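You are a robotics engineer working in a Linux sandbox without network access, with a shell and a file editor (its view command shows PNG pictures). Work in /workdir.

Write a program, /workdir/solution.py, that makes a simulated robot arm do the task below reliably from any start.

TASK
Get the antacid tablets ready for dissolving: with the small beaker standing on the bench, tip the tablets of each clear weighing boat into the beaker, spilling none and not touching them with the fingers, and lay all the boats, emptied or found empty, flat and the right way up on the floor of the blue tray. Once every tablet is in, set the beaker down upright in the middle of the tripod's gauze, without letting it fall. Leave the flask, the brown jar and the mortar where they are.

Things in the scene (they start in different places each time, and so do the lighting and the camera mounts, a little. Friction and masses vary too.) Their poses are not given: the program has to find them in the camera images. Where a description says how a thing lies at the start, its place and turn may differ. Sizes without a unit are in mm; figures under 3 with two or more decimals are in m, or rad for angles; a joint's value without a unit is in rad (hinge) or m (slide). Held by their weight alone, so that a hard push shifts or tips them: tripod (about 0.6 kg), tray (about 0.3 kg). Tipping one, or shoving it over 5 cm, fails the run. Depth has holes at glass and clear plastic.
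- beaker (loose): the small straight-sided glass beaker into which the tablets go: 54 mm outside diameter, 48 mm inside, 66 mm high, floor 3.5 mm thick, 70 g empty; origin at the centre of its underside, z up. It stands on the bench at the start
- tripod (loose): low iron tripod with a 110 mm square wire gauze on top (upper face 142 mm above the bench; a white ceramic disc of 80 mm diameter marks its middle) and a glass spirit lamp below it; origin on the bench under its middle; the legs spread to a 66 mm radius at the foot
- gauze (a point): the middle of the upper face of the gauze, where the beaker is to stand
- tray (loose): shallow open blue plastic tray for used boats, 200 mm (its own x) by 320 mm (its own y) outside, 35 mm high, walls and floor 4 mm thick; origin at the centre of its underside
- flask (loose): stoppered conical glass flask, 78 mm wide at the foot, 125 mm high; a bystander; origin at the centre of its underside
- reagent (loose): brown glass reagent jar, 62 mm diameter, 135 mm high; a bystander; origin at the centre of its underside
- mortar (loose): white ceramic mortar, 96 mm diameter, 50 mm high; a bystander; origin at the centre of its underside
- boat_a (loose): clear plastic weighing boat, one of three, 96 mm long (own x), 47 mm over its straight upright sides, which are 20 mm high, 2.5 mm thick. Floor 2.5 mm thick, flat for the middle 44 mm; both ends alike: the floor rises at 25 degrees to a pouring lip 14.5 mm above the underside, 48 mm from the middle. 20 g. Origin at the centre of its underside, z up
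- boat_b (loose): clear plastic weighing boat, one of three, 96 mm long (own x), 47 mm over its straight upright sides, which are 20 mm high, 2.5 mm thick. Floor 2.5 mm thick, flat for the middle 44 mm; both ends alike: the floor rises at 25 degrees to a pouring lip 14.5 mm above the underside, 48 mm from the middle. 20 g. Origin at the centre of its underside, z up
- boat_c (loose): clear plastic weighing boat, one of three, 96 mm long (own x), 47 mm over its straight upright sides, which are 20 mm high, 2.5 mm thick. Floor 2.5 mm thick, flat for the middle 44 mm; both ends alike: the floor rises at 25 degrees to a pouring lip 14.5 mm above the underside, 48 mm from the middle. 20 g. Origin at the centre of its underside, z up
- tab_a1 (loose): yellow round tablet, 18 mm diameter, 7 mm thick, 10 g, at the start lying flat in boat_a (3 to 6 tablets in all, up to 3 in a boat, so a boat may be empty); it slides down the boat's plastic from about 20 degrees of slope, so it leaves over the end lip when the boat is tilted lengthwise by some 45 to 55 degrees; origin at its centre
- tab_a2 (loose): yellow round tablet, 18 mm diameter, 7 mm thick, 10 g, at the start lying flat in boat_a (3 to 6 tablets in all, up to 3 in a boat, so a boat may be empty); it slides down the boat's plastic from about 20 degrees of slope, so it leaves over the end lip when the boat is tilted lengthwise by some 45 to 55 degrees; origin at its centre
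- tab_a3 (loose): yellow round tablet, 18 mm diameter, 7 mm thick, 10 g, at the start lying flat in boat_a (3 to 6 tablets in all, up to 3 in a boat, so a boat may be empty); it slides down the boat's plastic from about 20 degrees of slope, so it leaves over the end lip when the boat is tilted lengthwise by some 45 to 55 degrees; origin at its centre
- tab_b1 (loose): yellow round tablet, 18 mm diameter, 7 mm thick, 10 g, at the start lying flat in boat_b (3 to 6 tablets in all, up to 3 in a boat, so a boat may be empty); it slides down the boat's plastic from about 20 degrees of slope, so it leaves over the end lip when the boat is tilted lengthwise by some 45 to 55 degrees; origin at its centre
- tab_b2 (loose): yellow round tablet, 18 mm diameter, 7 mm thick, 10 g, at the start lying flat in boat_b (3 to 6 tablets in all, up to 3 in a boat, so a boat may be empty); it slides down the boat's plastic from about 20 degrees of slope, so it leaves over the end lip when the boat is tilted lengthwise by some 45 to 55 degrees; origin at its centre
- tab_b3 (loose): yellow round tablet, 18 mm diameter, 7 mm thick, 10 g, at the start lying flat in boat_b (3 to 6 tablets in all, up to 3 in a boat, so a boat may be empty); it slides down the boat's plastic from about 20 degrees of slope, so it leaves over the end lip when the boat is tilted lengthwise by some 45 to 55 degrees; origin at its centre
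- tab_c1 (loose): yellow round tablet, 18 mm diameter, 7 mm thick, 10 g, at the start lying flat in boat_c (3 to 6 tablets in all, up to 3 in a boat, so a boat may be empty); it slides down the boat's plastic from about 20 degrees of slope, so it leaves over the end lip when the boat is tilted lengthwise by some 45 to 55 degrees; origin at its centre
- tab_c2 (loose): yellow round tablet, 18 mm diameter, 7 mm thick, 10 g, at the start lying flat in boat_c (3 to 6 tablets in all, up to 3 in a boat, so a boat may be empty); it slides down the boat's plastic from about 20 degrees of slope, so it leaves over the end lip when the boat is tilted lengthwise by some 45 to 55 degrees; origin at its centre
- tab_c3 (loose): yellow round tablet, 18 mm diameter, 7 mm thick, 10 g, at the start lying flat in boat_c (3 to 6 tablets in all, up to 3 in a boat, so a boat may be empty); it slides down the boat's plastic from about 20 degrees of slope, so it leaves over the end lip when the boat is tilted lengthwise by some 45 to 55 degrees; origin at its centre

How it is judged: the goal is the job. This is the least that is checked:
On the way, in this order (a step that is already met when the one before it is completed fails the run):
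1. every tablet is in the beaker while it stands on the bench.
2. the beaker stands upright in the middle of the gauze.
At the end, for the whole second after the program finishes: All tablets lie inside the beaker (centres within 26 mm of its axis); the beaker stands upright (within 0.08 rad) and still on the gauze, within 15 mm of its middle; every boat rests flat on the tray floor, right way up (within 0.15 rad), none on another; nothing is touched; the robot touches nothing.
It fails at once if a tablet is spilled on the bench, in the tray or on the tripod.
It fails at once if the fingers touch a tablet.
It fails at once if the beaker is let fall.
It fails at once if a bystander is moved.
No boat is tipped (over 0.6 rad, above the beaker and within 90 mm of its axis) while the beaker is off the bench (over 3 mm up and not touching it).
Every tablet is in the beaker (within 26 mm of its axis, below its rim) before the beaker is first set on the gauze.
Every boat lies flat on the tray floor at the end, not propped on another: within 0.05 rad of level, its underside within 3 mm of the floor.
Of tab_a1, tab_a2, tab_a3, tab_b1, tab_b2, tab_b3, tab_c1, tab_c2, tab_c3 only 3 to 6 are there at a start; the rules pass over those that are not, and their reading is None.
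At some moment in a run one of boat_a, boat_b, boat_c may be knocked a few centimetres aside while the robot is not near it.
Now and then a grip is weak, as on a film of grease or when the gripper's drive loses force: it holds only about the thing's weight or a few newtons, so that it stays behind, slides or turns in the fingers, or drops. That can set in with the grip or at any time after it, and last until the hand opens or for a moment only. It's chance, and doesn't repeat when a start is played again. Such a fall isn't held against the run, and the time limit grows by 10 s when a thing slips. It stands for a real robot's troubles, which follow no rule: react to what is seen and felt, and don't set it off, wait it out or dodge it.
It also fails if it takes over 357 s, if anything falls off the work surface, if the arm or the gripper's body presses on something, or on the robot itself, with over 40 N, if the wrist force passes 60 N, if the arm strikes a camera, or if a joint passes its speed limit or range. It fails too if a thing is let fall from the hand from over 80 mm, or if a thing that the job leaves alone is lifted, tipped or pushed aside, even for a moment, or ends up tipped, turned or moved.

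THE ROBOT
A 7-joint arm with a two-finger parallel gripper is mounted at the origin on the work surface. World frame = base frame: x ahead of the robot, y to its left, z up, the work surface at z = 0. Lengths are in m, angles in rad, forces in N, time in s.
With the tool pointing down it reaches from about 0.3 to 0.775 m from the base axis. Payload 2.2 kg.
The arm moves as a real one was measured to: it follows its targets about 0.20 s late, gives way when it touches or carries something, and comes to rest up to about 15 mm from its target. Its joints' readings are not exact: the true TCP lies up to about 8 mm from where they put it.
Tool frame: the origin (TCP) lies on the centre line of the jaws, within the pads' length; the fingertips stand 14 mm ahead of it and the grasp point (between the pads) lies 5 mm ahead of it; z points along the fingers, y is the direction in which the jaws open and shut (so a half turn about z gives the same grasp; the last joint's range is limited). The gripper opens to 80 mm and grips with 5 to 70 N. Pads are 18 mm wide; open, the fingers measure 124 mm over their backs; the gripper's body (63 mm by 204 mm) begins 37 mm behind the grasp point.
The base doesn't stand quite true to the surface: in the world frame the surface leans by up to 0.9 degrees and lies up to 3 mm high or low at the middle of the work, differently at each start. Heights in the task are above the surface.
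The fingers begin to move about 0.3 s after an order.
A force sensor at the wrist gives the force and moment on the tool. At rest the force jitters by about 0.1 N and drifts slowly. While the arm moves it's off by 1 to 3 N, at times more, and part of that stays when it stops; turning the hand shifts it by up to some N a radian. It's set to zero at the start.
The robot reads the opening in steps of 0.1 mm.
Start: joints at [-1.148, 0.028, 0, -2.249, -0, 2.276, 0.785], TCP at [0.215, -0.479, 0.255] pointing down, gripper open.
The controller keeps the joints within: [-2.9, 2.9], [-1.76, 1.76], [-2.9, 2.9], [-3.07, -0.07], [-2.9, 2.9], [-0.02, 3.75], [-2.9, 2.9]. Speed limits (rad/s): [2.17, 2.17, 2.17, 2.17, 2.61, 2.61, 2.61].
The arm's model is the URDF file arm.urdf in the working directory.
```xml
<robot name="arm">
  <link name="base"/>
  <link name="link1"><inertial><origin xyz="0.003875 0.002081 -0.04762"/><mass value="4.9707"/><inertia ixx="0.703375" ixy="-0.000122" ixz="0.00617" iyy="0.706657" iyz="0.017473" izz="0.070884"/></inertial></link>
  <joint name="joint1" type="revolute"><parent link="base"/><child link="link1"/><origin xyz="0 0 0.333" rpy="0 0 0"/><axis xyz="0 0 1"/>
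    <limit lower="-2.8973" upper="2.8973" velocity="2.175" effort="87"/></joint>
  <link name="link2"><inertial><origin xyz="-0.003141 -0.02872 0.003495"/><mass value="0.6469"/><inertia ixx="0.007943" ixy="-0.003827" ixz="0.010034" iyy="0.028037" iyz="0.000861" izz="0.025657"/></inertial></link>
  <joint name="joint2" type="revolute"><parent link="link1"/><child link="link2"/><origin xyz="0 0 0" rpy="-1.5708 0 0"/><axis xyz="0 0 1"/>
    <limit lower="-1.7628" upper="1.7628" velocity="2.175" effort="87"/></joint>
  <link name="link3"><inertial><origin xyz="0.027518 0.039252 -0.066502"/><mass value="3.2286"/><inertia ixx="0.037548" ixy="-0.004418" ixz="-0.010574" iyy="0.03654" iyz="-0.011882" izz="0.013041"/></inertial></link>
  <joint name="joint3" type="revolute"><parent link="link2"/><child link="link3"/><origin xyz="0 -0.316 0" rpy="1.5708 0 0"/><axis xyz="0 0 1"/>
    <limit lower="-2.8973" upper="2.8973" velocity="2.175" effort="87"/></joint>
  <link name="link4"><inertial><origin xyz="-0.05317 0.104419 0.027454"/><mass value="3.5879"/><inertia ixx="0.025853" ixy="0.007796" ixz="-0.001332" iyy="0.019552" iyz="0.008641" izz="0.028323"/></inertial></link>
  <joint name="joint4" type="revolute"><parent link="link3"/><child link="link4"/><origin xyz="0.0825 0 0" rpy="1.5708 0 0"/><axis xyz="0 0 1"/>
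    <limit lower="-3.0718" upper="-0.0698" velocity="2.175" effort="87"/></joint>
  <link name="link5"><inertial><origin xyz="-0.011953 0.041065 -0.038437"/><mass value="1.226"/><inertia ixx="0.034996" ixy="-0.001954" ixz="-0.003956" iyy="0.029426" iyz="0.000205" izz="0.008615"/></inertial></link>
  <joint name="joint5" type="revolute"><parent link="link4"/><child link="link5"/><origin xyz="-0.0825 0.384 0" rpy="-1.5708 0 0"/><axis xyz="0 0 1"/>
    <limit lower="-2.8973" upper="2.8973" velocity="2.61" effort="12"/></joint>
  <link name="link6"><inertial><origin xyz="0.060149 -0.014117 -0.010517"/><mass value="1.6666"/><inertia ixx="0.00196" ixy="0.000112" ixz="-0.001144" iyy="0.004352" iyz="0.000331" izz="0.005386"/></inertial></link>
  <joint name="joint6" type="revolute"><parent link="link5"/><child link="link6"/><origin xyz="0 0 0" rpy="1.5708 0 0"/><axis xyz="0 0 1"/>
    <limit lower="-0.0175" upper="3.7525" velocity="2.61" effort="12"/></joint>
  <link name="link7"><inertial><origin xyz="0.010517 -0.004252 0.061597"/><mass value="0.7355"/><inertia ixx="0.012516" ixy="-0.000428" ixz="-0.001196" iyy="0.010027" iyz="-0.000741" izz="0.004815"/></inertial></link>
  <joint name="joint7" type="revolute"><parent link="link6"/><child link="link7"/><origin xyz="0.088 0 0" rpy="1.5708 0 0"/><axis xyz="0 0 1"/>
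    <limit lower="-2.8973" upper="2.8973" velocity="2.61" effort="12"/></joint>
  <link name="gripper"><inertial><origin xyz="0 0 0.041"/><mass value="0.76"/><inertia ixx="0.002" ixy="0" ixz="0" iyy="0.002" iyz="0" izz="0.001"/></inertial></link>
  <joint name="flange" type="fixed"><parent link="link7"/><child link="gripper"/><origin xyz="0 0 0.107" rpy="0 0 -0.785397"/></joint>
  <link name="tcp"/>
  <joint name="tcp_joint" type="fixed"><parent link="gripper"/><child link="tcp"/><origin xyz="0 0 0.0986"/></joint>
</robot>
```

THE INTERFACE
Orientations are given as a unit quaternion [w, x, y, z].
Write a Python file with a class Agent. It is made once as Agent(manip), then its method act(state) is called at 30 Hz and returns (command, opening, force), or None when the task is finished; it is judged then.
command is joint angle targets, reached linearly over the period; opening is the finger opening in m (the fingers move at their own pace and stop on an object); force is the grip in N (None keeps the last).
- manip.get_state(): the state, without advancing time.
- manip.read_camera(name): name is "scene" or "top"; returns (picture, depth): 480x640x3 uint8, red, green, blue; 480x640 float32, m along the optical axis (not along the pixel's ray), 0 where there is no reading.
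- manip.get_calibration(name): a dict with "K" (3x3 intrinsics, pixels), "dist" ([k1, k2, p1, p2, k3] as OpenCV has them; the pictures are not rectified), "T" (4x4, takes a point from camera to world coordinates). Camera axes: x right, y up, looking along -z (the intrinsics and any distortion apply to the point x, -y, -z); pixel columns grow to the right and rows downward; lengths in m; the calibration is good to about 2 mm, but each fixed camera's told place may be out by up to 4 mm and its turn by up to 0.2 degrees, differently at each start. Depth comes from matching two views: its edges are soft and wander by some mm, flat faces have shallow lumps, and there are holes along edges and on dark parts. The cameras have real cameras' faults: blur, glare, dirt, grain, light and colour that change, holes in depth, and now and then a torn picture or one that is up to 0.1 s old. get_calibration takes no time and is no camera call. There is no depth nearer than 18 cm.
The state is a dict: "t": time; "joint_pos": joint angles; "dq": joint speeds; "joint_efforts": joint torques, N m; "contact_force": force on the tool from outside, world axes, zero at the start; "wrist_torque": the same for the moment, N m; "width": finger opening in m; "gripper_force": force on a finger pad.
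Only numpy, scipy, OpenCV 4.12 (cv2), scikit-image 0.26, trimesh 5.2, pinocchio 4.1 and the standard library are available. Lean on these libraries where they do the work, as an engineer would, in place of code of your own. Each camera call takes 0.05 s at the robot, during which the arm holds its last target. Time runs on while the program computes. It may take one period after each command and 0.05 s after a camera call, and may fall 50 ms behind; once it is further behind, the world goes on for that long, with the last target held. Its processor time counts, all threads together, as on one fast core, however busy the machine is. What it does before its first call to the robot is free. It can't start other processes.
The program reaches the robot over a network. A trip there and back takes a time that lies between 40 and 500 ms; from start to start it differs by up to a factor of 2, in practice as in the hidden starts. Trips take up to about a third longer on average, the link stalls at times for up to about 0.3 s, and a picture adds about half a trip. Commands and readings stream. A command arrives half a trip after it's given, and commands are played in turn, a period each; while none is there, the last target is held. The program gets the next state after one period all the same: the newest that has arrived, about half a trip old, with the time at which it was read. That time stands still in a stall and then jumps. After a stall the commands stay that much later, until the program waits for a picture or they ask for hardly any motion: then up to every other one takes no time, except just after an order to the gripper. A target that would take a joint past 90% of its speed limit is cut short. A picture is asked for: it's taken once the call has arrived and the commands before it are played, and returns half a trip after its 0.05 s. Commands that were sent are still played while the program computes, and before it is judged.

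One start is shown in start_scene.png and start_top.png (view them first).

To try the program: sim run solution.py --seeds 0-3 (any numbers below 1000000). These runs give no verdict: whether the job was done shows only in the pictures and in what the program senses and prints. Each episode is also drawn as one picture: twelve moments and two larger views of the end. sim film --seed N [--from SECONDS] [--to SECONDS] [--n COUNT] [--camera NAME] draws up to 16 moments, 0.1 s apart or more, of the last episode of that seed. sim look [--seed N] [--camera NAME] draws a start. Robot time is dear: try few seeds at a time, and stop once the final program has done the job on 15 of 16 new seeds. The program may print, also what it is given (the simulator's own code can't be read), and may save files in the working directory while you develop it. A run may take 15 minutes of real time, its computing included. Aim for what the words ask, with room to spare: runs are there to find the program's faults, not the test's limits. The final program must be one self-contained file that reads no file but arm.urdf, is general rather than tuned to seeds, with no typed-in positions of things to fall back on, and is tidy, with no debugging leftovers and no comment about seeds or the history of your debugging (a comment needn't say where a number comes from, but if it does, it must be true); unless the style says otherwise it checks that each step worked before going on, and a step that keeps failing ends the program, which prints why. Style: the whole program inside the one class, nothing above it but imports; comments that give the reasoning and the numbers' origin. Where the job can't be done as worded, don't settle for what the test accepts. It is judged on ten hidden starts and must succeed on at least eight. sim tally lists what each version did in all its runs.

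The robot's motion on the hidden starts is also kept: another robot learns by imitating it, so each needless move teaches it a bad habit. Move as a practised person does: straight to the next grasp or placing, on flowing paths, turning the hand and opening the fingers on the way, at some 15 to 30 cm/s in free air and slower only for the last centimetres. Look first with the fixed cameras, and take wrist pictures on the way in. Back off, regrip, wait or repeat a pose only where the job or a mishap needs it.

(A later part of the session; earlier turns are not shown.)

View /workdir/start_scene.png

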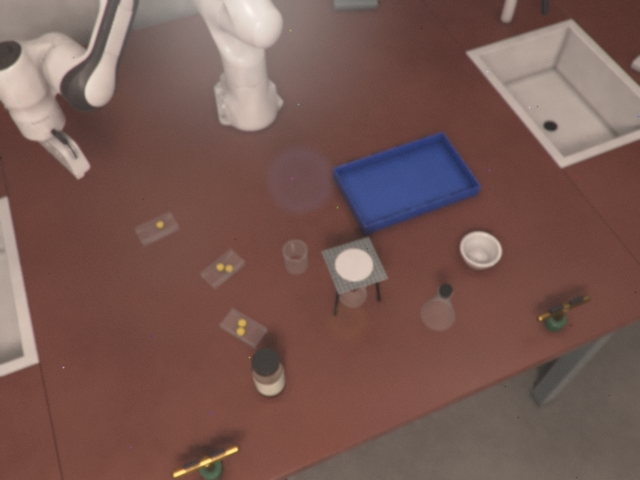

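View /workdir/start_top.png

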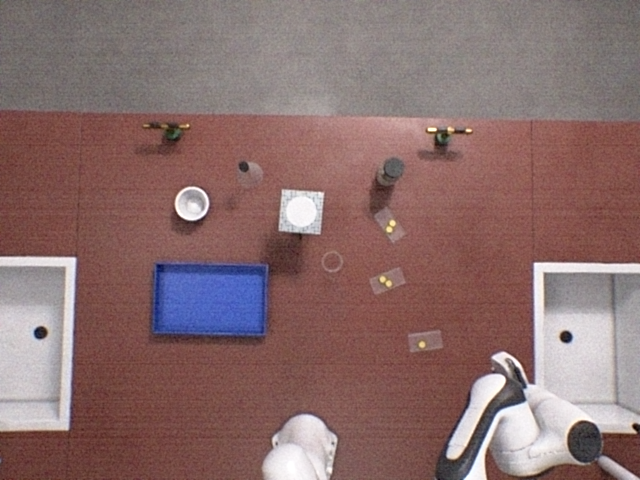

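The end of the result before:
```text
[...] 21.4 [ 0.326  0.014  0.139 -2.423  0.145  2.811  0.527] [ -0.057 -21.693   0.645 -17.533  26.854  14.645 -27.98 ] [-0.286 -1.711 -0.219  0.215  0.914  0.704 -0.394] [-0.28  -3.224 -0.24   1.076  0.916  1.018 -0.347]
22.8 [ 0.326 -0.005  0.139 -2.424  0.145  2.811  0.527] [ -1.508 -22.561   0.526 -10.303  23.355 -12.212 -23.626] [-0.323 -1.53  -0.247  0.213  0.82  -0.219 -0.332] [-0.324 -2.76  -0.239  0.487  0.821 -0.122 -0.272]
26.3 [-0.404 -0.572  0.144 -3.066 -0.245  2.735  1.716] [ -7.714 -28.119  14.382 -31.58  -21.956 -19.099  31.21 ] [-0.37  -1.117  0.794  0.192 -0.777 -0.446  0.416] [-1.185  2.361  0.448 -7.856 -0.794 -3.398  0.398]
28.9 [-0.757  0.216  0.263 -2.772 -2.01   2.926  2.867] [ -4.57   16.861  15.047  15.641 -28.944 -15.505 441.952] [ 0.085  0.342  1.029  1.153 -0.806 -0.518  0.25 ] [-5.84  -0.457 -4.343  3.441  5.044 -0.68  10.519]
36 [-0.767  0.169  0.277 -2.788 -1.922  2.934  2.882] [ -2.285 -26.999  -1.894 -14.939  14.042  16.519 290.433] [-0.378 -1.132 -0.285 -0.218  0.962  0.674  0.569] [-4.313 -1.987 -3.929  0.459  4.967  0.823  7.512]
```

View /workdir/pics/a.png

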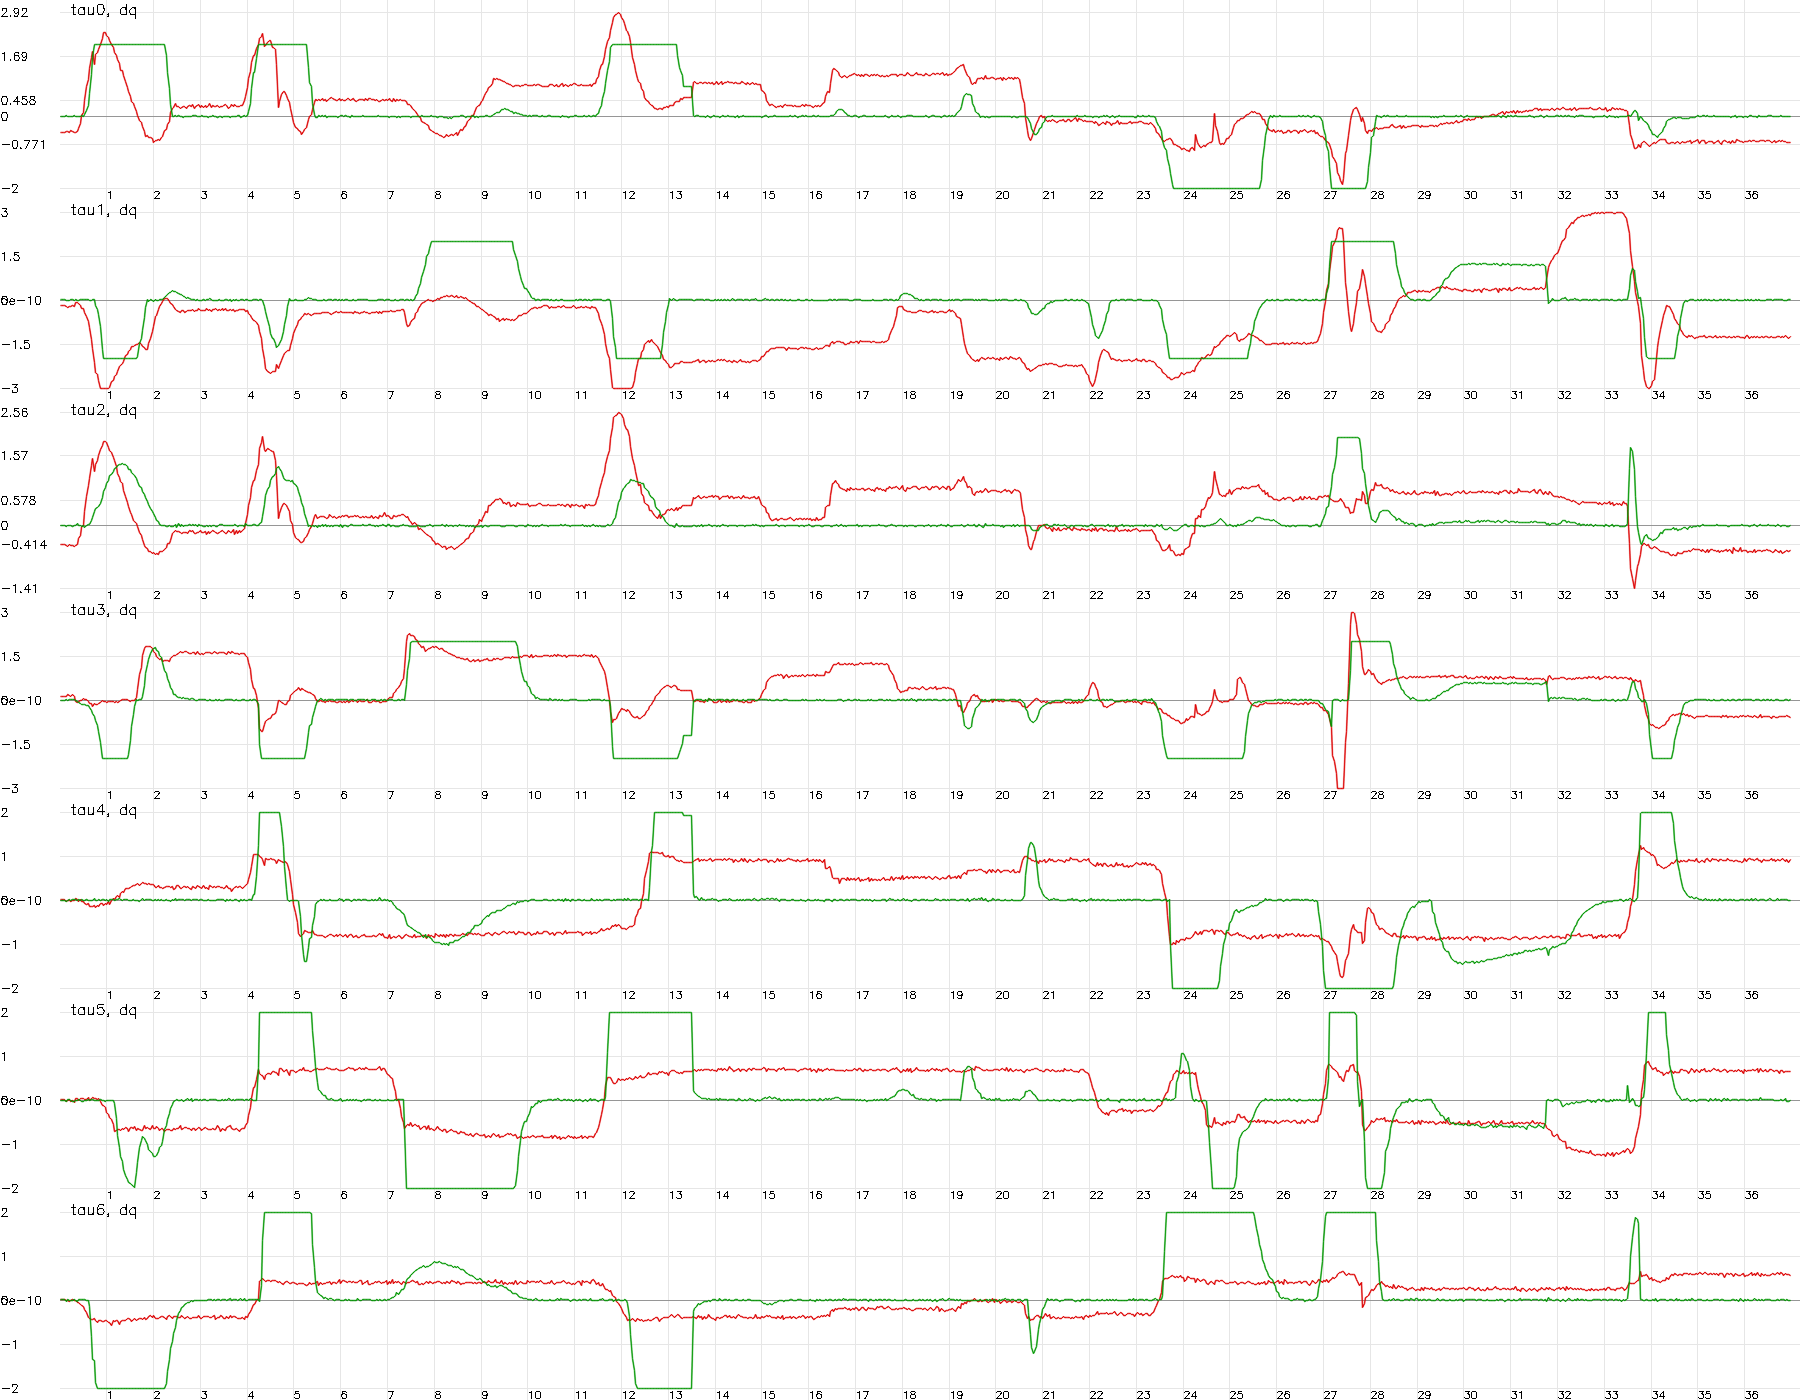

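```bash
cd /workdir; cat > dev/d3.py <<'E'
import sys,glob,pickle,numpy as np,pinocchio as pin
np.set_printoptions(precision=3,suppress=True,linewidth=200)
m=pin.buildModelFromUrdf('arm.urdf');d=m.createData();f=m.getFrameId('tcp')
def jac(q,back):
    J=pin.computeFrameJacobian(m,d,q,f,pin.LOCAL_WORLD_ALIGNED).copy();pin.framesForwardKinematics(m,d,q);r=-back*d.oMf[f].rotation[:,2]
    J[:3]-=pin.skew(r)@J[3:];return J
for k,fn in enumerate(sorted(glob.glob('data/dyn_*'))[:2]):
    L,_=pickle.load(open(fn,'rb'));g=lambda n:np.array([l[n] for l in L]);n=np.arange(len(L))/30;q=g('joint_pos');c=np.clip(g('cmd'),[-3]*3+[-3.07]+[-2.9]*3,[3,3,3,3,3,3.75,2.9]);dq=g('dq');t=g('t')
    G=np.array([pin.computeGeneralizedGravity(m,d,x).copy() for x in q]);tau=g('joint_efforts')-G
    off=np.array([np.median((t-n)[max(0,i-10):i+10]) for i in range(len(n))]);ts=t-off
    idx=[i for i in range(len(n)) if (.3<n[i]<3.9 or 7<n[i]<10.9 or 11.3<n[i]<13 or 14<n[i]<23.2)]
    for back in(0,.05,.0986):
      Js=[jac(q[i],back) for i in idx];best=None
      for dl in np.arange(.15,.5,.01):
        ci=np.array([np.interp(ts[idx]-dl,n,c[:,j]) for j in range(7)]).T;A=[]
        for J,i,cc in zip(Js,idx,ci):
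            e=cc-q[i];v=dq[i];P=J[:3].T@J[:3];R=J[3:].T@J[3:]
            A.append(np.c_[P@e,R@e,np.diag(e),-P@v,-R@v,-np.diag(v),np.eye(7)])
        A=np.vstack(A);y=tau[idx].ravel();x=np.linalg.lstsq(A,y,rcond=None)[0];r=np.std(A@x-y)
        if best is None or r<best[0]:best=(r,dl,x)
      print(k,back,best[:2],best[2][:9],best[2][9:18],best[2][18:])
      if back==.0986: bias=best[2][18:]
    tu,iu=np.unique(t,return_index=True);from scipy.ndimage import gaussian_filter1d as gf
    acc=np.array([np.interp(t,tu,gf(np.gradient(dq[iu,j],tu),1)) for j in range(7)]).T
    res=np.array([g1-pin.rnea(m,d,a,b,cc) for g1,a,b,cc in zip(g('joint_efforts'),q,dq,acc)])-bias
    for j in range(7):
        s=(abs(dq[:,j])>.015)&(n<26);A=np.c_[np.sign(dq[s,j]),dq[s,j],acc[s,j],np.ones(s.sum())];x=np.linalg.lstsq(A,res[s,j],rcond=None)[0];print(j,x,np.std(A@x-res[s,j]))
E
OMP_NUM_THREADS=1 python3 dev/d3.py
```

```text
0 0 (np.float64(0.1777251906158326), np.float64(0.3200000000000002)) [275.61    4.969  80.586  41.671 128.347  22.646  36.751  26.996  14.162] [30.136  0.867 12.495  8.808  1.498  5.982  5.729  3.523  2.127] [-0.051  0.082  0.134  0.156 -0.093  0.002 -0.007]
0 0.05 (np.float64(0.13162260163280784), np.float64(0.3200000000000002)) [358.057   9.032  51.129  34.875  83.381  21.089  36.466  26.386  12.9  ] [39.1    1.426  9.098  8.015 11.514  5.945  5.51   3.397  2.221] [ 0.014  0.22   0.052  0.032 -0.068 -0.037 -0.012]
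0 0.0986 (np.float64(0.10330649154147296), np.float64(0.3300000000000002)) [400.583  14.203  34.809  28.251  51.232  23.06   34.693  24.113  11.082] [41.614  2.174  6.258  7.23  10.815  6.217  4.542  2.862  1.742] [ 0.05   0.261  0.016 -0.007 -0.014 -0.063 -0.024]
0 [0.741 0.448 0.293 0.307] 0.12190319562232839
1 [ 0.957  0.026  0.335 -0.982] 0.22873255900582895
2 [0.524 1.956 0.507 0.524] 0.14352989250470488
3 [0.805 0.052 0.173 0.954] 0.07823170908816224
4 [0.864 0.023 0.111 0.085] 0.036307843970918595
5 [ 0.621  0.042 -0.023  0.069] 0.07757662391877179
6 [0.405 0.052 0.043 0.013] 0.03278505614205113
1 0 (np.float64(0.13776886254505757), np.float64(0.3700000000000002)) [294.315   3.533  79.307  42.801 156.297  23.783  36.846  28.468  14.548] [30.083  0.496 11.083  9.198  2.188  6.213  5.02   3.603  2.061] [-0.098 -0.359  0.109 -0.104 -0.1   -0.035 -0.004]
1 0.05 (np.float64(0.10273035484759971), np.float64(0.3800000000000002)) [367.019   8.057  56.203  37.257 124.056  23.519  36.236  27.682  13.008] [34.124  0.999  8.117  8.585  7.796  6.168  4.234  3.217  1.918] [-0.049 -0.241  0.042 -0.205 -0.067 -0.068 -0.011]
1 0.0986 (np.float64(0.10668311251185168), np.float64(0.39000000000000024)) [387.375  12.805  42.915  31.652  95.542  25.636  34.446  25.279  11.251] [34.204  1.564  5.721  8.13   4.494  6.198  3.224  2.766  1.461] [-0.007 -0.249  0.025 -0.198 -0.018 -0.082 -0.022]
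0 [0.652 0.213 0.112 0.242] 0.2084791292224296
1 [ 0.932 -0.065  0.303 -0.939] 0.25372671636339666
2 [ 0.434 -1.529 -0.156  0.434] 0.2862721066711758
3 [0.822 0.083 0.134 0.926] 0.09154991356665547
4 [0.859 0.079 0.103 0.076] 0.03205210002767745
5 [ 0.623  0.035 -0.037  0.051] 0.08206327246555135
6 [0.407 0.057 0.039 0.01 ] 0.029277874986132022
```

```bash
cd /workdir; cat > dev/f1.py <<'E'
import pickle,numpy as np,pinocchio as pin,itertools
Ls=pickle.load(open('data/layouts.pkl','rb'))
rot=lambda a,x:pin.utils.rotate(a,float(x))
def cyl(p,r0,r1,h,n=32):
    a=np.arange(n)*2*np.pi/n;return np.array([[p[0]+(r0+(r1-r0)*z/h)*np.cos(t),p[1]+(r0+(r1-r0)*z/h)*np.sin(t),z] for z in np.linspace(0,h,int(h/.012)+2) for t in a])
def sq(T,a,b,z):
    return np.array([[x,y,z] for x in np.linspace(-a,a,9) for y in np.linspace(-b,b,9)])@T[:3,:3].T+T[:3,3]
def boxd(p,c,h):
    d=np.abs(p-c)-h;return np.linalg.norm(np.maximum(d,0),axis=-1)+np.minimum(d.max(-1),0)
def clr(P,M,R,g,op):
    p=(P-g)@R;p[:,1]=abs(p[:,1])
    d=np.minimum(boxd(p,[0,0,-.0985],[.0315,.102,.0615]),boxd(p,[0,op/2+.011,-.014],[.0105,.011,.023]))
    d=np.minimum(d,np.maximum(np.hypot(p[:,0],p[:,1])-.046,abs(p[:,2]+.18)-.08))
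    return (d-M).min()
for i,L in Ls.items():
  for b,T in enumerate(L['boats']):
    obs=[(cyl(L['beaker'][:3,3],.028,.028,.067),0),(cyl(L['gauze'][:3,3],.068,.05,.14),0),(sq(L['gauze'],.055,.055,0),0),(cyl(L['by'][0][0],.031,.031,.135),.005)]+[(sq(B,.048,.0235,.02),0) for B in L['boats'] if B is not T]
    P=np.vstack([o[0] for o in obs]);M=np.concatenate([[o[1]]*len(o[0]) for o in obs]);k=np.linalg.norm(P-T[:3,3],axis=1)<.3;P=P[k];M=M[k]
    res=[]
    for e,s,l,ph in itertools.product((0,np.pi),(0,.012,.024,.036),(0,10,20,30,40,50),(0,-12,12,-25,25)):
        Rb=T[:3,:3]@rot('z',e);R=Rb@rot('z',np.radians(ph))@rot('y',-np.radians(l))@np.diag([1,-1,-1]);g=T[:3,3]+Rb@[-s,0,.016]
        res.append((clr(P,M,R,g,.072)*1e3,s*1e3,l,ph))
    res=np.array(res);f=lambda m:res[m][res[m][:,0].argmax()].round().astype(int)
    A=f((res[:,2]<=20)&(res[:,3]==0)&(res[:,1]<30))
    if A[0]<12: print(i,b,A,f((res[:,2]<=20)&(res[:,3]==0)),f((res[:,2]<=40)&(res[:,3]==0)),f(res[:,3]==0),f((abs(res[:,3])<13)&(res[:,2]<=40)),f(res[:,2]<=40),f(res[:,2]<=60))
import numpy as np
B=np.array([T[:2,3] for L in Ls.values() for T in L['boats']]);print(B.min(0),B.max(0))
for k in('beaker','gauze','tray'):
    B=np.array([L[k][:2,3] for L in Ls.values()]);print(k,B.min(0),B.max(0))
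print(sorted(int(1e3*np.linalg.norm((L['beaker']-L['gauze'])[:2,3])) for L in Ls.values()))
E
OMP_NUM_THREADS=1 python3 dev/f1.py
```

```text
2 2 [-15  24  20   0] [-6 36 20  0] [ 4 36 40  0] [ 5 36 50  0] [ 12  36  30 -12] [ 23  36  20 -25] [ 23  36  20 -25]
6 2 [ 7 12 20  0] [ 7 12 20  0] [10  0 30  0] [10  0 30  0] [20 12 10 12] [31 12  0 25] [31 12  0 25]
13 0 [10 24  0  0] [11 36 10  0] [11 36 10  0] [11 36 10  0] [20 36 10 12] [33 36 10 25] [33 36 10 25]
13 1 [11 24  0  0] [12 36 10  0] [12 36 10  0] [12 36 10  0] [21 36 10 12] [34 36 10 25] [34 36 10 25]
13 2 [ 6 24 20  0] [17 36 20  0] [25 36 30  0] [25 36 30  0] [25 36 10 12] [32 36  0 25] [32 36  0 25]
18 2 [-15  24  20   0] [-10  36  20   0] [ 1 36 40  0] [ 7 36 50  0] [ 14  36  40 -12] [ 23  36  40 -25] [ 23  36  40 -25]
23 0 [-16  24  20   0] [-12  36  20   0] [-1 36 40  0] [ 6 36 50  0] [ 18  36  40 -12] [ 35  36  40 -25] [ 35  36  50 -25]
26 2 [-4 24 20  0] [ 8 36 20  0] [15 36 30  0] [15 36 30  0] [24 36 20 12] [31 24 30 25] [31 24 30 25]
29 1 [11 24 20  0] [19 36 20  0] [19 36 20  0] [19 36 20  0] [24 36  0 12] [30 36  0 25] [30 36  0 25]
31 0 [-29  24   0   0] [-29  36  20   0] [-20  36  40   0] [-13  36  50   0] [-8 36 40 12] [-7 36 40 25] [-7 36 40 25]
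41 2 [-22  24  20   0] [-16  36  20   0] [-6 36 40  0] [ 1 36 50  0] [ 13  36  40 -12] [ 26  36  40 -25] [ 26  36  50 -25]
[ 0.28144547 -0.45713423] [ 0.65822993 -0.04658852]
beaker [ 0.39432362 -0.16670499] [0.59079519 0.14504659]
gauze [ 0.54578117 -0.20120165] [0.72031464 0.15704325]
tray [0.35881451 0.18246162] [0.6134418  0.41654794]
[102, 110, 110, 123, 126, 131, 131, 131, 138, 143, 144, 146, 151, 154, 157, 158, 158, 160, 165, 171, 173, 173, 177, 182, 183, 183, 184, 186, 188, 192, 201, 213, 220, 232, 235, 239, 255, 271, 281, 334, 337, 338]
```

```bash
cd /workdir; cat > dev/p_head.py <<'E'
import itertools
from types import SimpleNamespace

import cv2
import numpy as np
import pinocchio as pin
from scipy.interpolate import CubicSpline
from scipy.ndimage import binary_fill_holes, convolve1d, gaussian_filter1d, maximum_filter1d
from scipy.optimize import least_squares
from scipy.spatial import cKDTree


class Agent:
    """Tips each weighing boat into the beaker, lays it in the tray, then puts the beaker on the gauze.

    Clear things are found by the holes they leave in depth, which do not depend on the light.
    A hand pose x is (grasp point, yaw, pitch) in the bench's frame: the jaws stay level, and a
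    positive pitch leans the hand towards its yaw. The job is one generator that yields once per
    control period.
    """

    class Mishap(Exception):
        """A step went wrong in a way that a fresh look and another try may mend."""

    DT = 1 / 30
    MIDDLE = np.array([0.5, 0.0, 0.0])  # of the arm's reach
    CELL = 0.003  # search grid, about one pixel of the top camera

    # Sizes from the task's description.
    GAUZE_Z, RIM_Z, TRAY_FLOOR = 0.142, 0.066, 0.004
    BOAT_WIDTH, BEAKER_WIDTH, BOAT_END, LIP_Z = 0.047, 0.054, 0.048, 0.0145

    # Grasp point above the underside. A pad leaning 20 degrees reaches 11.5 mm below that point, so
    # it keeps 4 mm off the bench. At the beaker the hand's body stays 19 mm above the rim.
    BOAT_GRIP_Z, BEAKER_GRIP_Z = 0.0155, 0.048
    GRIP = 25.0  # N: some twenty times the weight of the full beaker
    OPEN = 0.078

    # The pour. Tablets leave by 55 degrees. They fly about 12 mm on while falling to the rim, so the
    # lip is kept that far short of the beaker's axis, and as low as the boat's corners allow.
    POUR_TILT, LIP_SHORT, OVER_RIM = np.radians(65), 0.012, 0.006

    FAST, NEAR, TOUCH = 0.28, 0.10, 0.025  # m/s: in free air, next to things, into contact
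    TURN = 5.0  # rad/s of turning for each m/s of speed
    ROOM = 0.015  # wanted clearance: the arm's 8 mm plus the cameras' error

    # The arm acts as a spring and damper (at the TCP plus in each joint) against dry friction and a
    # small steady torque. These values were fitted to its logged joint torques and errors.
    TCP_SPRING = np.array([400.0, 400, 400, 15, 15, 15])
    TCP_DAMPER = np.array([37.0, 37, 37, 2, 2, 2])
    JOINT_SPRING = np.array([40.0, 30, 50, 25, 35, 25, 10])
    JOINT_DAMPER = np.array([5.0, 7, 6, 6, 4, 2.6, 1.5])
    FRICTION = np.array([0.72, 0.92, 0.55, 0.80, 0.85, 0.62, 0.40])
    STEADY = np.array([0.28, -0.96, 0.25, 0.94, 0.06, 0.06, 0.01])
    ROTOR = np.array([0.25, 0.3, 0.2, 0.15, 0.1, 0.03, 0.04])

    # Spheres (joint, centre, radius) around the wrist and forearm, with some to spare.
    ARM = [(7, (0, 0, 0), 0.055), (6, (0.044, 0, 0), 0.055), (5, (0, 0, 0), 0.055),
           (5, (0, 0.075, 0), 0.055), (5, (0, 0.06, -0.09), 0.06), (5, (0, 0.03, -0.18), 0.065),
           (5, (0, 0, -0.27), 0.065), (4, (0, 0, 0), 0.09)]

    def __init__(self, manip):
        cv2.setNumThreads(1)
        self.manip = manip
        self.model = pin.buildModelFromUrdf("arm.urdf")
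        self.data = self.model.createData()
        self.tcp = self.model.getFrameId("tcp")
        x, y = np.meshgrid(np.arange(0.18, 0.88, self.CELL), np.arange(-0.56, 0.62, self.CELL),
                           indexing="ij")
        self.grid = np.dstack([x, y, 0 * x]).astype(np.float32)
        self.build_shapes()
        self.setup_cameras()
        self.base = np.eye(4)  # the robot's base in the bench's frame
        self.offset = np.zeros(3)  # where the cameras see the hand, less where its joints put it
        self.offset_cov = np.eye(2) * 0.005 ** 2
        self.beaker = self.held = self.state = self.command = None
        self.boats = []
        self.opening, self.force = 0.08, self.GRIP
        self.steps = self.job()

    def act(self, state):
        self.state = state
        if self.command is None:
            self.command = self.q = np.array(state["joint_pos"], float)
        try:
            next(self.steps)
        except StopIteration:
            return None
        except RuntimeError as why:
            print(f"Giving up: {why}")
            return None
        return self.command, self.opening, self.force

    def report(self, text):
        print(f"{self.state['t']:5.1f} s  {text}")

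    # ------------------------------------------------------------------ geometry

    @staticmethod
    def pose(place, R=np.eye(3)):
        T = np.eye(4)
        T[:3, :3], T[:3, 3] = R, place
        return T

    def flat(self, place, yaw=0.0, pitch=0.0):
        return self.pose(place, pin.rpy.rpyToMatrix(0.0, float(pitch), float(yaw)))

    @staticmethod
    def yaw_of(T):
        return np.arctan2(-T[0, 1], T[1, 1])

    @staticmethod
    def heading(yaw):
        return np.array([np.cos(yaw), np.sin(yaw), 0.0])

    @staticmethod
    def wrap(angle):
        return (angle + np.pi) % (2 * np.pi) - np.pi

    @staticmethod
    def carry_points(T, points):
        return points @ T[:3, :3].T + T[:3, 3]

    @staticmethod
    def box(centre, half):
        return np.array(list(itertools.product((-1, 1), repeat=3))) * half + centre

    @staticmethod
    def hand(x):
        """Frames at the grasp point, with the tool's axes, for one hand pose or many."""
        x = np.asarray(x, float)
        cy, sy, cp, sp = np.cos(x[..., 3]), np.sin(x[..., 3]), np.cos(x[..., 4]), np.sin(x[..., 4])
        T = np.zeros(x.shape[:-1] + (4, 4))
        T[..., :3, 0] = np.stack([cy * cp, sy * cp, -sp], -1)
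        T[..., :2, 1] = np.stack([sy, -cy], -1)
        T[..., :3, 2] = np.stack([-cy * sp, -sy * sp, -cp], -1)
        T[..., :3, 3], T[..., 3, 3] = x[..., :3], 1
        return T

    @staticmethod
    def moved(x, by):
        return x + np.r_[by, 0, 0]

    @staticmethod
    def cone(place, foot, top, height):
        """Points some 12 mm apart on an upright cone's side."""
        turn = np.linspace(0, 2 * np.pi, int(foot * 520), endpoint=False)
        z = np.linspace(0, height, int(height / 0.014) + 2)[:, None]
        r = foot + (top - foot) * z / height
        return np.dstack([r * np.cos(turn), r * np.sin(turn), z + 0 * turn]).reshape(-1, 3) + place

    @staticmethod
    def rectangle(half_x, half_y, z):
        """Points some 12 mm apart around a level rectangle."""
        xs, ys = (np.linspace(-h, h, int(h / 0.006) + 2) for h in (half_x, half_y))
        return np.array([(x, y, z) for x in xs for y in ys[[0, -1]]]
                        + [(x, y, z) for x in xs[[0, -1]] for y in ys[1:-1]])

    def build_shapes(self):
        """Convex parts (eight corners each) from which silhouettes are drawn."""
        walls = [self.box([0, side * 0.02225, 0.01], [0.048, 0.00125, 0.01]) for side in (1, -1)]
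        ramps = [[(end * x, y, z) for x, z in ((0.022, 0), (0.022, 0.0025), (0.048, 0.012), (0.048, 0.0145))
                  for y in (-0.022, 0.022)] for end in (1, -1)]
        self.boat_parts = np.array(walls + ramps + [self.box([0, 0, 0.00125], [0.022, 0.022, 0.00125])])
        self.boat_rim = self.rectangle(0.048, 0.0235, 0.02)
        # In the pictures the beaker's wall shows as a thin shell that widens into a bead at the rim.
        turn = np.linspace(0, 2 * np.pi, 17)
        section = ((0.0255, 0), (0.0268, 0), (0.0255, 0.067), (0.0285, 0.067))
        self.beaker_parts = np.array([[(r * np.cos(a), r * np.sin(a), z) for a in turn[k:k + 2]
                                       for r, z in section] for k in range(16)])

    @staticmethod
    def hand_boxes(opening):
        """Centres and half sizes, from the grasp point, of the body (up to the wrist) and fingers."""
        return [((0, 0, -0.0985), (0.0315, 0.102, 0.0615))] + [
            ((0, side * (opening / 2 + 0.011), -0.014), (0.0105, 0.011, 0.023)) for side in (1, -1)]

E
cat > dev/p_plan.py <<'E'

    # ------------------------------------------------------------------ kinematics and clearance

    def kinematics(self, q):
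        """Frame of the grasp point on the bench, and its Jacobian in the bench's axes."""
        J = pin.computeFrameJacobian(self.model, self.data, q, self.tcp, pin.LOCAL_WORLD_ALIGNED)
        T = self.base @ self.data.oMf[self.tcp].homogeneous
        T[:3, 3] += 0.005 * T[:3, 2] + self.offset
        return T, (self.base[:3, :3] @ J.reshape(2, 3, 7)).reshape(6, 7)

    def where(self):
        return self.kinematics(np.asarray(self.state["joint_pos"], float))[0]

    def solve(self, xs, q):
        """Joint angles along closely spaced hand poses, or None if the arm can't follow them.

        The spare freedom keeps the elbow up (joint 3) and the forearm unrolled (joint 5). It moves
        only as far as the hand does, so the arm is still when the hand is.
        """
        posture = np.array([0, 0, 1.0, 0, 1.5, 0, 0])
        low, high = self.model.lowerPositionLimit + 0.1, self.model.upperPositionLimit - 0.1
        qs = []
        for goal in self.hand(xs):
            for attempt in range(7):
                T, J = self.kinematics(q)
                error = np.concatenate([goal[:3, 3] - T[:3, 3], 0.3 * pin.log3(goal[:3, :3] @ T[:3, :3].T)])
                size = np.linalg.norm(error)
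                if size < 5e-5 and attempt:
                    break
                J[3:] *= 0.3
                inverse = np.linalg.solve(J @ J.T + 1e-6 * np.eye(6), J).T
                slope = posture * q
                q = q + inverse @ error - min(0.5, 8 * size) * (slope - inverse @ (J @ slope))
            if size > 0.001 or (q < low).any() or (q > high).any():
                return None
            qs.append(q)
        return np.array(qs)

    def between(self, xs, spacing=0.03):
        """Poses along straight lines through xs, close enough for checking."""
        out = [np.array(xs[:1])]
        for a, b in zip(xs[:-1], xs[1:]):
            length = np.linalg.norm((b - a) * [1, 1, 1, 0.15, 0.15])
            out.append(np.linspace(a, b, int(length / spacing) + 2)[1:])
        return np.vstack(out)

    def arm_spheres(self, q):
        pin.forwardKinematics(self.model, self.data, q)
        centres = [self.data.oMi[joint].act(np.array(centre, float)) for joint, centre, _ in self.ARM]
        return self.carry_points(self.base, np.array(centres)), np.array([r for _, _, r in self.ARM])

    def arm_clearance(self, qs):
        gaps = []
        for q in qs:
            centres, radii = self.arm_spheres(q)
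            gaps.append((np.minimum(self.tall.query(centres)[0], centres[:, 2]) - radii).min())
        return min(gaps)

    def obstacles(self, without=None, beaker=True):
        """Rows of (x, y, z, extra margin). Bystanders must not even be brushed; boats and the tray
        are low, so only a height error of a few mm could bring the hand's body onto them."""
        groups = self.fixtures + [(self.carry_points(b.T, self.boat_rim), -0.005)
                                  for b in self.boats if b is not without]
        if beaker:
            groups = groups + [(self.cone(self.beaker[:3, 3], 0.028, 0.028, self.RIM_Z), 0.0)]
        return np.vstack([np.c_[points, np.full(len(points), margin)]
                          for points, margin in groups]).astype(np.float32)

    def map_fixtures(self, bystanders):
        """The tripod counts as a solid cone, so it doesn't matter which way its legs point."""
        gauze = np.vstack([self.rectangle(h, h, 0) for h in (0.055, 0.035, 0.015)])
        walls = np.vstack([self.rectangle(0.098, 0.158, z) for z in (0.015, 0.035)])
        self.fixtures = [(self.cone(self.gauze[:3, 3] * [1, 1, 0], 0.068, 0.05, 0.14), 0.0),
                         (self.carry_points(self.gauze, gauze), 0.0)]
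        self.fixtures += [(self.cone(place, r, r, h), 0.006) for place, r, h in bystanders]
        self.tall = cKDTree(np.vstack([points for points, _ in self.fixtures]))
        self.fixtures.append((self.carry_points(self.tray, walls), -0.008))

    @staticmethod
    def box_distance(p, centre, half):
        d = [np.abs(p[:, k] - centre[k]) - half[k] for k in range(3)]
        inside = np.minimum(np.maximum(np.maximum(d[0], d[1]), d[2]), 0)
        return np.sqrt(sum(np.maximum(e, 0) ** 2 for e in d)) + inside

    def hand_distance(self, xs, points, opening, held=None):
        """Distance from each point to the hand (and to what it holds), for each pose."""
        T = self.hand(xs).astype(np.float32)
        p = T[:, :3, :3].transpose(0, 2, 1) @ (points.T - T[:, :3, 3:])
        wrist = np.maximum(np.hypot(p[:, 0], p[:, 1]) - 0.046, np.abs(p[:, 2] + 0.18) - 0.08)
        distances = [wrist] + [self.box_distance(p, *box) for box in self.hand_boxes(opening)]
        if held is not None:
            to_thing = np.linalg.inv(held.T).astype(np.float32)
            distances.append(self.box_distance(to_thing[:3, :3] @ p + to_thing[:3, 3:],
                                               (0, 0, held.half[2]), held.half))
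        return np.min(distances, 0)

    def clearance(self, xs, obstacles, opening, held=None):
        """For each pose, the least room to any obstacle (up to 40 mm; more is all the same)."""
        xs = np.atleast_2d(xs)
        low, high = xs[:, :2].min(0) - 0.2, xs[:, :2].max(0) + 0.2
        near = obstacles[((obstacles[:, :2] > low) & (obstacles[:, :2] < high)).all(1)]
        return np.min(self.hand_distance(xs, near[:, :3], opening, held) - near[:, 3], 1, initial=0.04)

    def sight(self, points, x, q):
        """For each camera, the share of the points that neither the arm nor a tall thing hides."""
        centres, radii = self.arm_spheres(q)
        shares = {}
        for name, cam in self.cams.items():
            rays = cam.T[:3, 3] - points
            rays /= np.linalg.norm(rays, axis=1, keepdims=True)
            p = (points + np.arange(0.02, 0.6, 0.02)[:, None, None] * rays).reshape(-1, 3)
            gap = np.min([self.hand_distance([x], p.astype(np.float32), self.OPEN)[0],
                          (np.linalg.norm(p[:, None] - centres, axis=2) - radii).min(1),
                          self.tall.query(p, distance_upper_bound=0.02)[0]], 0)
            shares[name] = (gap.reshape(-1, len(points)).min(0) > 0.01).mean()
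        return shares

    # ------------------------------------------------------------------ planning

    def way_out(self, x, obstacles, opening, held=None):
        """A pose 70 mm from x by which to leave or arrive: along the fingers, or straight up with
        a load, unless sliding out at a slant keeps clearer (as from under the gauze's edge)."""
        back = self.heading(x[3]) * (1 if x[4] > 0 else -1)
        side = self.heading(x[3] + np.pi / 2)
        slants = [(abs(x[4]), back), (0, back), (0.8, back), (1.15, back)]
        if held is not None:
            slants = slants[1:] + [(0.8, side), (0.8, -side)]
        best = None
        for slant, direction in slants:
            end = self.moved(x, 0.07 * (np.sin(slant) * direction + [0, 0, np.cos(slant)]))
            xs = self.between([x, end, self.moved(end, [0, 0, 0.1])], 0.02)[1:]
            room = np.minimum(self.clearance(xs, obstacles, opening, held), self.ROOM)
            score = room.min() + room.mean()
            if best is None or score > best[0] + 0.001:
                best = score, end
            if room.min() >= self.ROOM:
                break
        return best[1]

    def route(self, start, goal, obstacles, opening, held=None):
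        """Poses from start to goal over the lowest arch that keeps clear; a low carry also leaves
        a slipping load the least way to fall."""
        at_ends = np.minimum(self.clearance([start, goal], obstacles, opening, held) - 0.003, 0.02)
        best = None
        for height, share in itertools.product((0, 0.11, 0.14, 0.17, 0.2, 0.23, 0.27), (0.25, 0.0)):
            if 0 < height < min(start[2], goal[2]) or height == share == 0:
                continue
            vias = [start + u * (goal - start) for u in (share, 1 - share)]
            for via in vias:
                via[2] = max(via[2], height)
            xs = self.between([start, *vias, goal], 0.02)
            wanted = np.min([np.full(len(xs), 0.02)] + [
                room + 0.15 * np.linalg.norm(xs[:, :3] - end[:3], axis=1)
                for room, end in zip(at_ends, (start, goal))], 0)
            spare = (self.clearance(xs, obstacles, opening, held) - wanted).min()
            if best is None or spare > best[0]:
                best = spare, vias + [goal]
            if spare >= 0:
                break
        return best[1]

    def reach(self, xs, q):
        """Joint angles through poses xs (from xs[0], where they are q), if the arm keeps clear."""
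        qs = self.solve(self.between(xs, 0.04), q)
        return qs if qs is not None and self.arm_clearance(qs[::-3]) > 0.008 else None

    def reach_from_above(self, a, b, q):
        """As reach, high over everything: a quick test before a route is worked out."""
        return self.reach([a, np.r_[a[:2], max(a[2], 0.2), a[3:]], np.r_[b[:2], max(b[2], 0.2), b[3:]], b], q)

    @staticmethod
    def effort(qs):
        """Cost of a joint path: its length, and how far it ends from an easy wrist."""
        return 0.3 * np.abs(np.diff(qs, axis=0)).max(1).sum() + 0.3 * qs[-1, 4] ** 2

    def hand_yaws(self, yaw, place):
        """The turns of the hand equal to yaw that the last joint's range allows at a place."""
        azimuth = np.arctan2(place[1], place[0])
        yaw = azimuth + 0.785 + self.wrap(yaw - azimuth - 0.785)
        return [yaw] if abs(yaw - azimuth - 0.785) < 2.65 else []

    def hold(self, x, T, sign, boat=None):
        """What the hand at x has on a thing at T. sign tells which way the hand's yaw points:
        towards the boat's pouring lip (+1) or away from it."""
        half = (0.048, 0.0235, 0.01) if boat else (0.027, 0.027, 0.033)
        return SimpleNamespace(T=np.linalg.inv(self.hand(x)) @ T, sign=sign, level=x[4], boat=boat,
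                               half=half, width=2 * half[1], grasp=x)

    def hand_for(self, held, point, place, yaw, tilt=0.0):
        """The hand pose that puts a point of the held thing at a place, the thing tilted lip down."""
        x = np.r_[0, 0, 0, yaw, held.level + held.sign * tilt]
        x[:3] = place - self.carry_points(self.hand(x) @ held.T, np.array(point, float))
        return x

    def boat_grasps(self, T, backs, leans, skews=(0,)):
        """Grasps across a boat, some way back from its middle, the hand leaning away from the lip
        that is to pour. The lean shows the lip to the cameras and halves the tilt at the end."""
        grasps = []
        for end, sign, back, lean, skew in itertools.product((0, np.pi), (1, -1), backs, leans, skews):
            boat = T @ self.flat([0, 0, 0], end)
            place = self.carry_points(boat, np.array([-back, 0, self.BOAT_GRIP_Z]))
            for yaw in self.hand_yaws(self.yaw_of(boat) + np.radians(skew) + (sign < 0) * np.pi, place):
                grasps.append(SimpleNamespace(x=np.r_[place, yaw, -sign * np.radians(lean)], T=boat,
                                              sign=sign, back=back, lean=lean, skew=skew))
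        return grasps

    def plain_grasps(self, boat, T):
        """Grasps fit for pouring and for the tray (with more than 20 degrees of lean the hand's
        body would come down on the tray's wall), each with its room and cost."""
        grasps = self.boat_grasps(T, (0.012, 0.022, 0.032), (20, 10) if boat.loaded else (0, 10, 20))
        rooms = self.clearance([g.x for g in grasps], self.obstacles(boat), self.OPEN)
        for g, room in zip(grasps, rooms):
            g.room = room
            g.cost = (150 * max(0, self.ROOM - room) + 20 * g.back
                      + 0.02 * abs(g.lean - 20 * boat.loaded))
        return grasps

    def hover_for(self, x, q, boat, obstacles):
        """Where to take the last look on the way in: on the way itself if the boat shows from
        there, else drawn back out of the scene camera's line of sight."""
        rim = self.carry_points(boat.T, self.boat_rim[::2])
        entry = self.way_out(x, np.vstack([obstacles, np.c_[rim, 0 * rim[:, 0] - 0.005]]), self.OPEN)
        away = (x[:3] - self.cams["scene"].T[:3, 3]) * [1, 1, 0]
        away /= np.linalg.norm(away)
        best = None
        for back, up in ((0, 0), (0.03, 0.02), (0.06, 0.03), (0, 0.08), (0.05, 0.1), (0.1, 0.1)):
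            hover = self.moved(entry, back * away + [0, 0, up])
            room = self.clearance(self.between([entry, hover], 0.02), obstacles, self.OPEN)
            qs = self.reach([x, entry, hover], q)
            if qs is None or room.min() < min(room[0], self.ROOM):
                continue
            shares = self.sight(rim, hover, qs[-1])
            seen = max(shares.values())
            if best is None or seen > best.seen + 0.1:
                best = SimpleNamespace(entry=entry, x=hover, seen=seen, camera=max(shares, key=shares.get))
            if seen > 0.45:
                break
        return best

    def pour_poses(self, held, yaw):
        """Level and just short of the beaker, then turning about the boat's lower front edge. The
        lip is in place by 25 degrees, well before a tablet can climb to it."""
        ahead = self.heading(yaw) * held.sign
        xs = []
        for tilt in np.linspace(0, self.POUR_TILT, 14):
            early = max(0, 1 - tilt / np.radians(25))
            short = self.LIP_SHORT + self.LIP_Z * np.sin(tilt) + 0.024 * early
            edge = self.beaker[:3, 3] - short * ahead + [0, 0, self.RIM_Z + self.OVER_RIM + 0.014 * early]
            xs.append(self.hand_for(held, [self.BOAT_END, 0, 0], edge, yaw, tilt))
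        return np.array(xs)

    def choose_pour(self, held, x, q):
        """The hand's yaw for pouring: clear of the tripod, the lip in sight of both cameras."""
        obstacles = self.obstacles(held.boat, beaker=False)
        place = self.beaker[:3, 3]
        to_camera = self.cams["scene"].T[:3, 3] - place
        options = []
        for turn in np.radians(np.arange(-140, 141, 20)):
            lip = np.arctan2(to_camera[1], to_camera[0]) + turn
            for yaw in self.hand_yaws(lip + (held.sign < 0) * np.pi, place):
                options.append((0.35 * turn ** 2 + 0.25 * abs(yaw - x[3]), yaw))
        front = self.boat_rim[self.boat_rim[:, 0] > 0.02]
        best = None
        for cost, yaw in sorted(options):
            if best is not None and cost > best.cost - 0.4:
                break
            xs = self.pour_poses(held, yaw)
            room = self.clearance(xs[[0, 5, 9, -1]], obstacles, held.width, held).min()
            cost += 120 * max(0, 0.02 - room)
            if room < 0.004 or (best is not None and cost > best.cost):
                continue
            there = self.reach_from_above(x, xs[0], q)
            tilting = None if there is None else self.reach(xs[[0, 7, -1]], there[-1])
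            if tilting is None:
                continue
            shares = self.sight(self.carry_points(self.hand(xs[0]) @ held.T, front), xs[0], there[-1])
            cost += (4 * max(0, 0.7 - min(shares.values())) + 0.3 * there[-1, 4] ** 2
                     + max(0, self.effort(tilting) - 0.6))
            if best is None or cost < best.cost:
                best = SimpleNamespace(cost=cost, yaw=yaw, x=xs[0], q=there[-1], room=room, shares=shares)
        return best

    def choose_spot(self, held, x, q, spots):
        """The cheapest of the (cost, place, boat's yaw) spots at which the hand can set down and open."""
        obstacles = self.obstacles(held.boat, beaker=held.boat is not None)
        options = []
        for cost, place, facing in spots:
            for yaw in self.hand_yaws(facing + (held.sign < 0) * np.pi, place):
                options.append((cost + 0.15 * abs(yaw - x[3]), place, yaw))
        best = None
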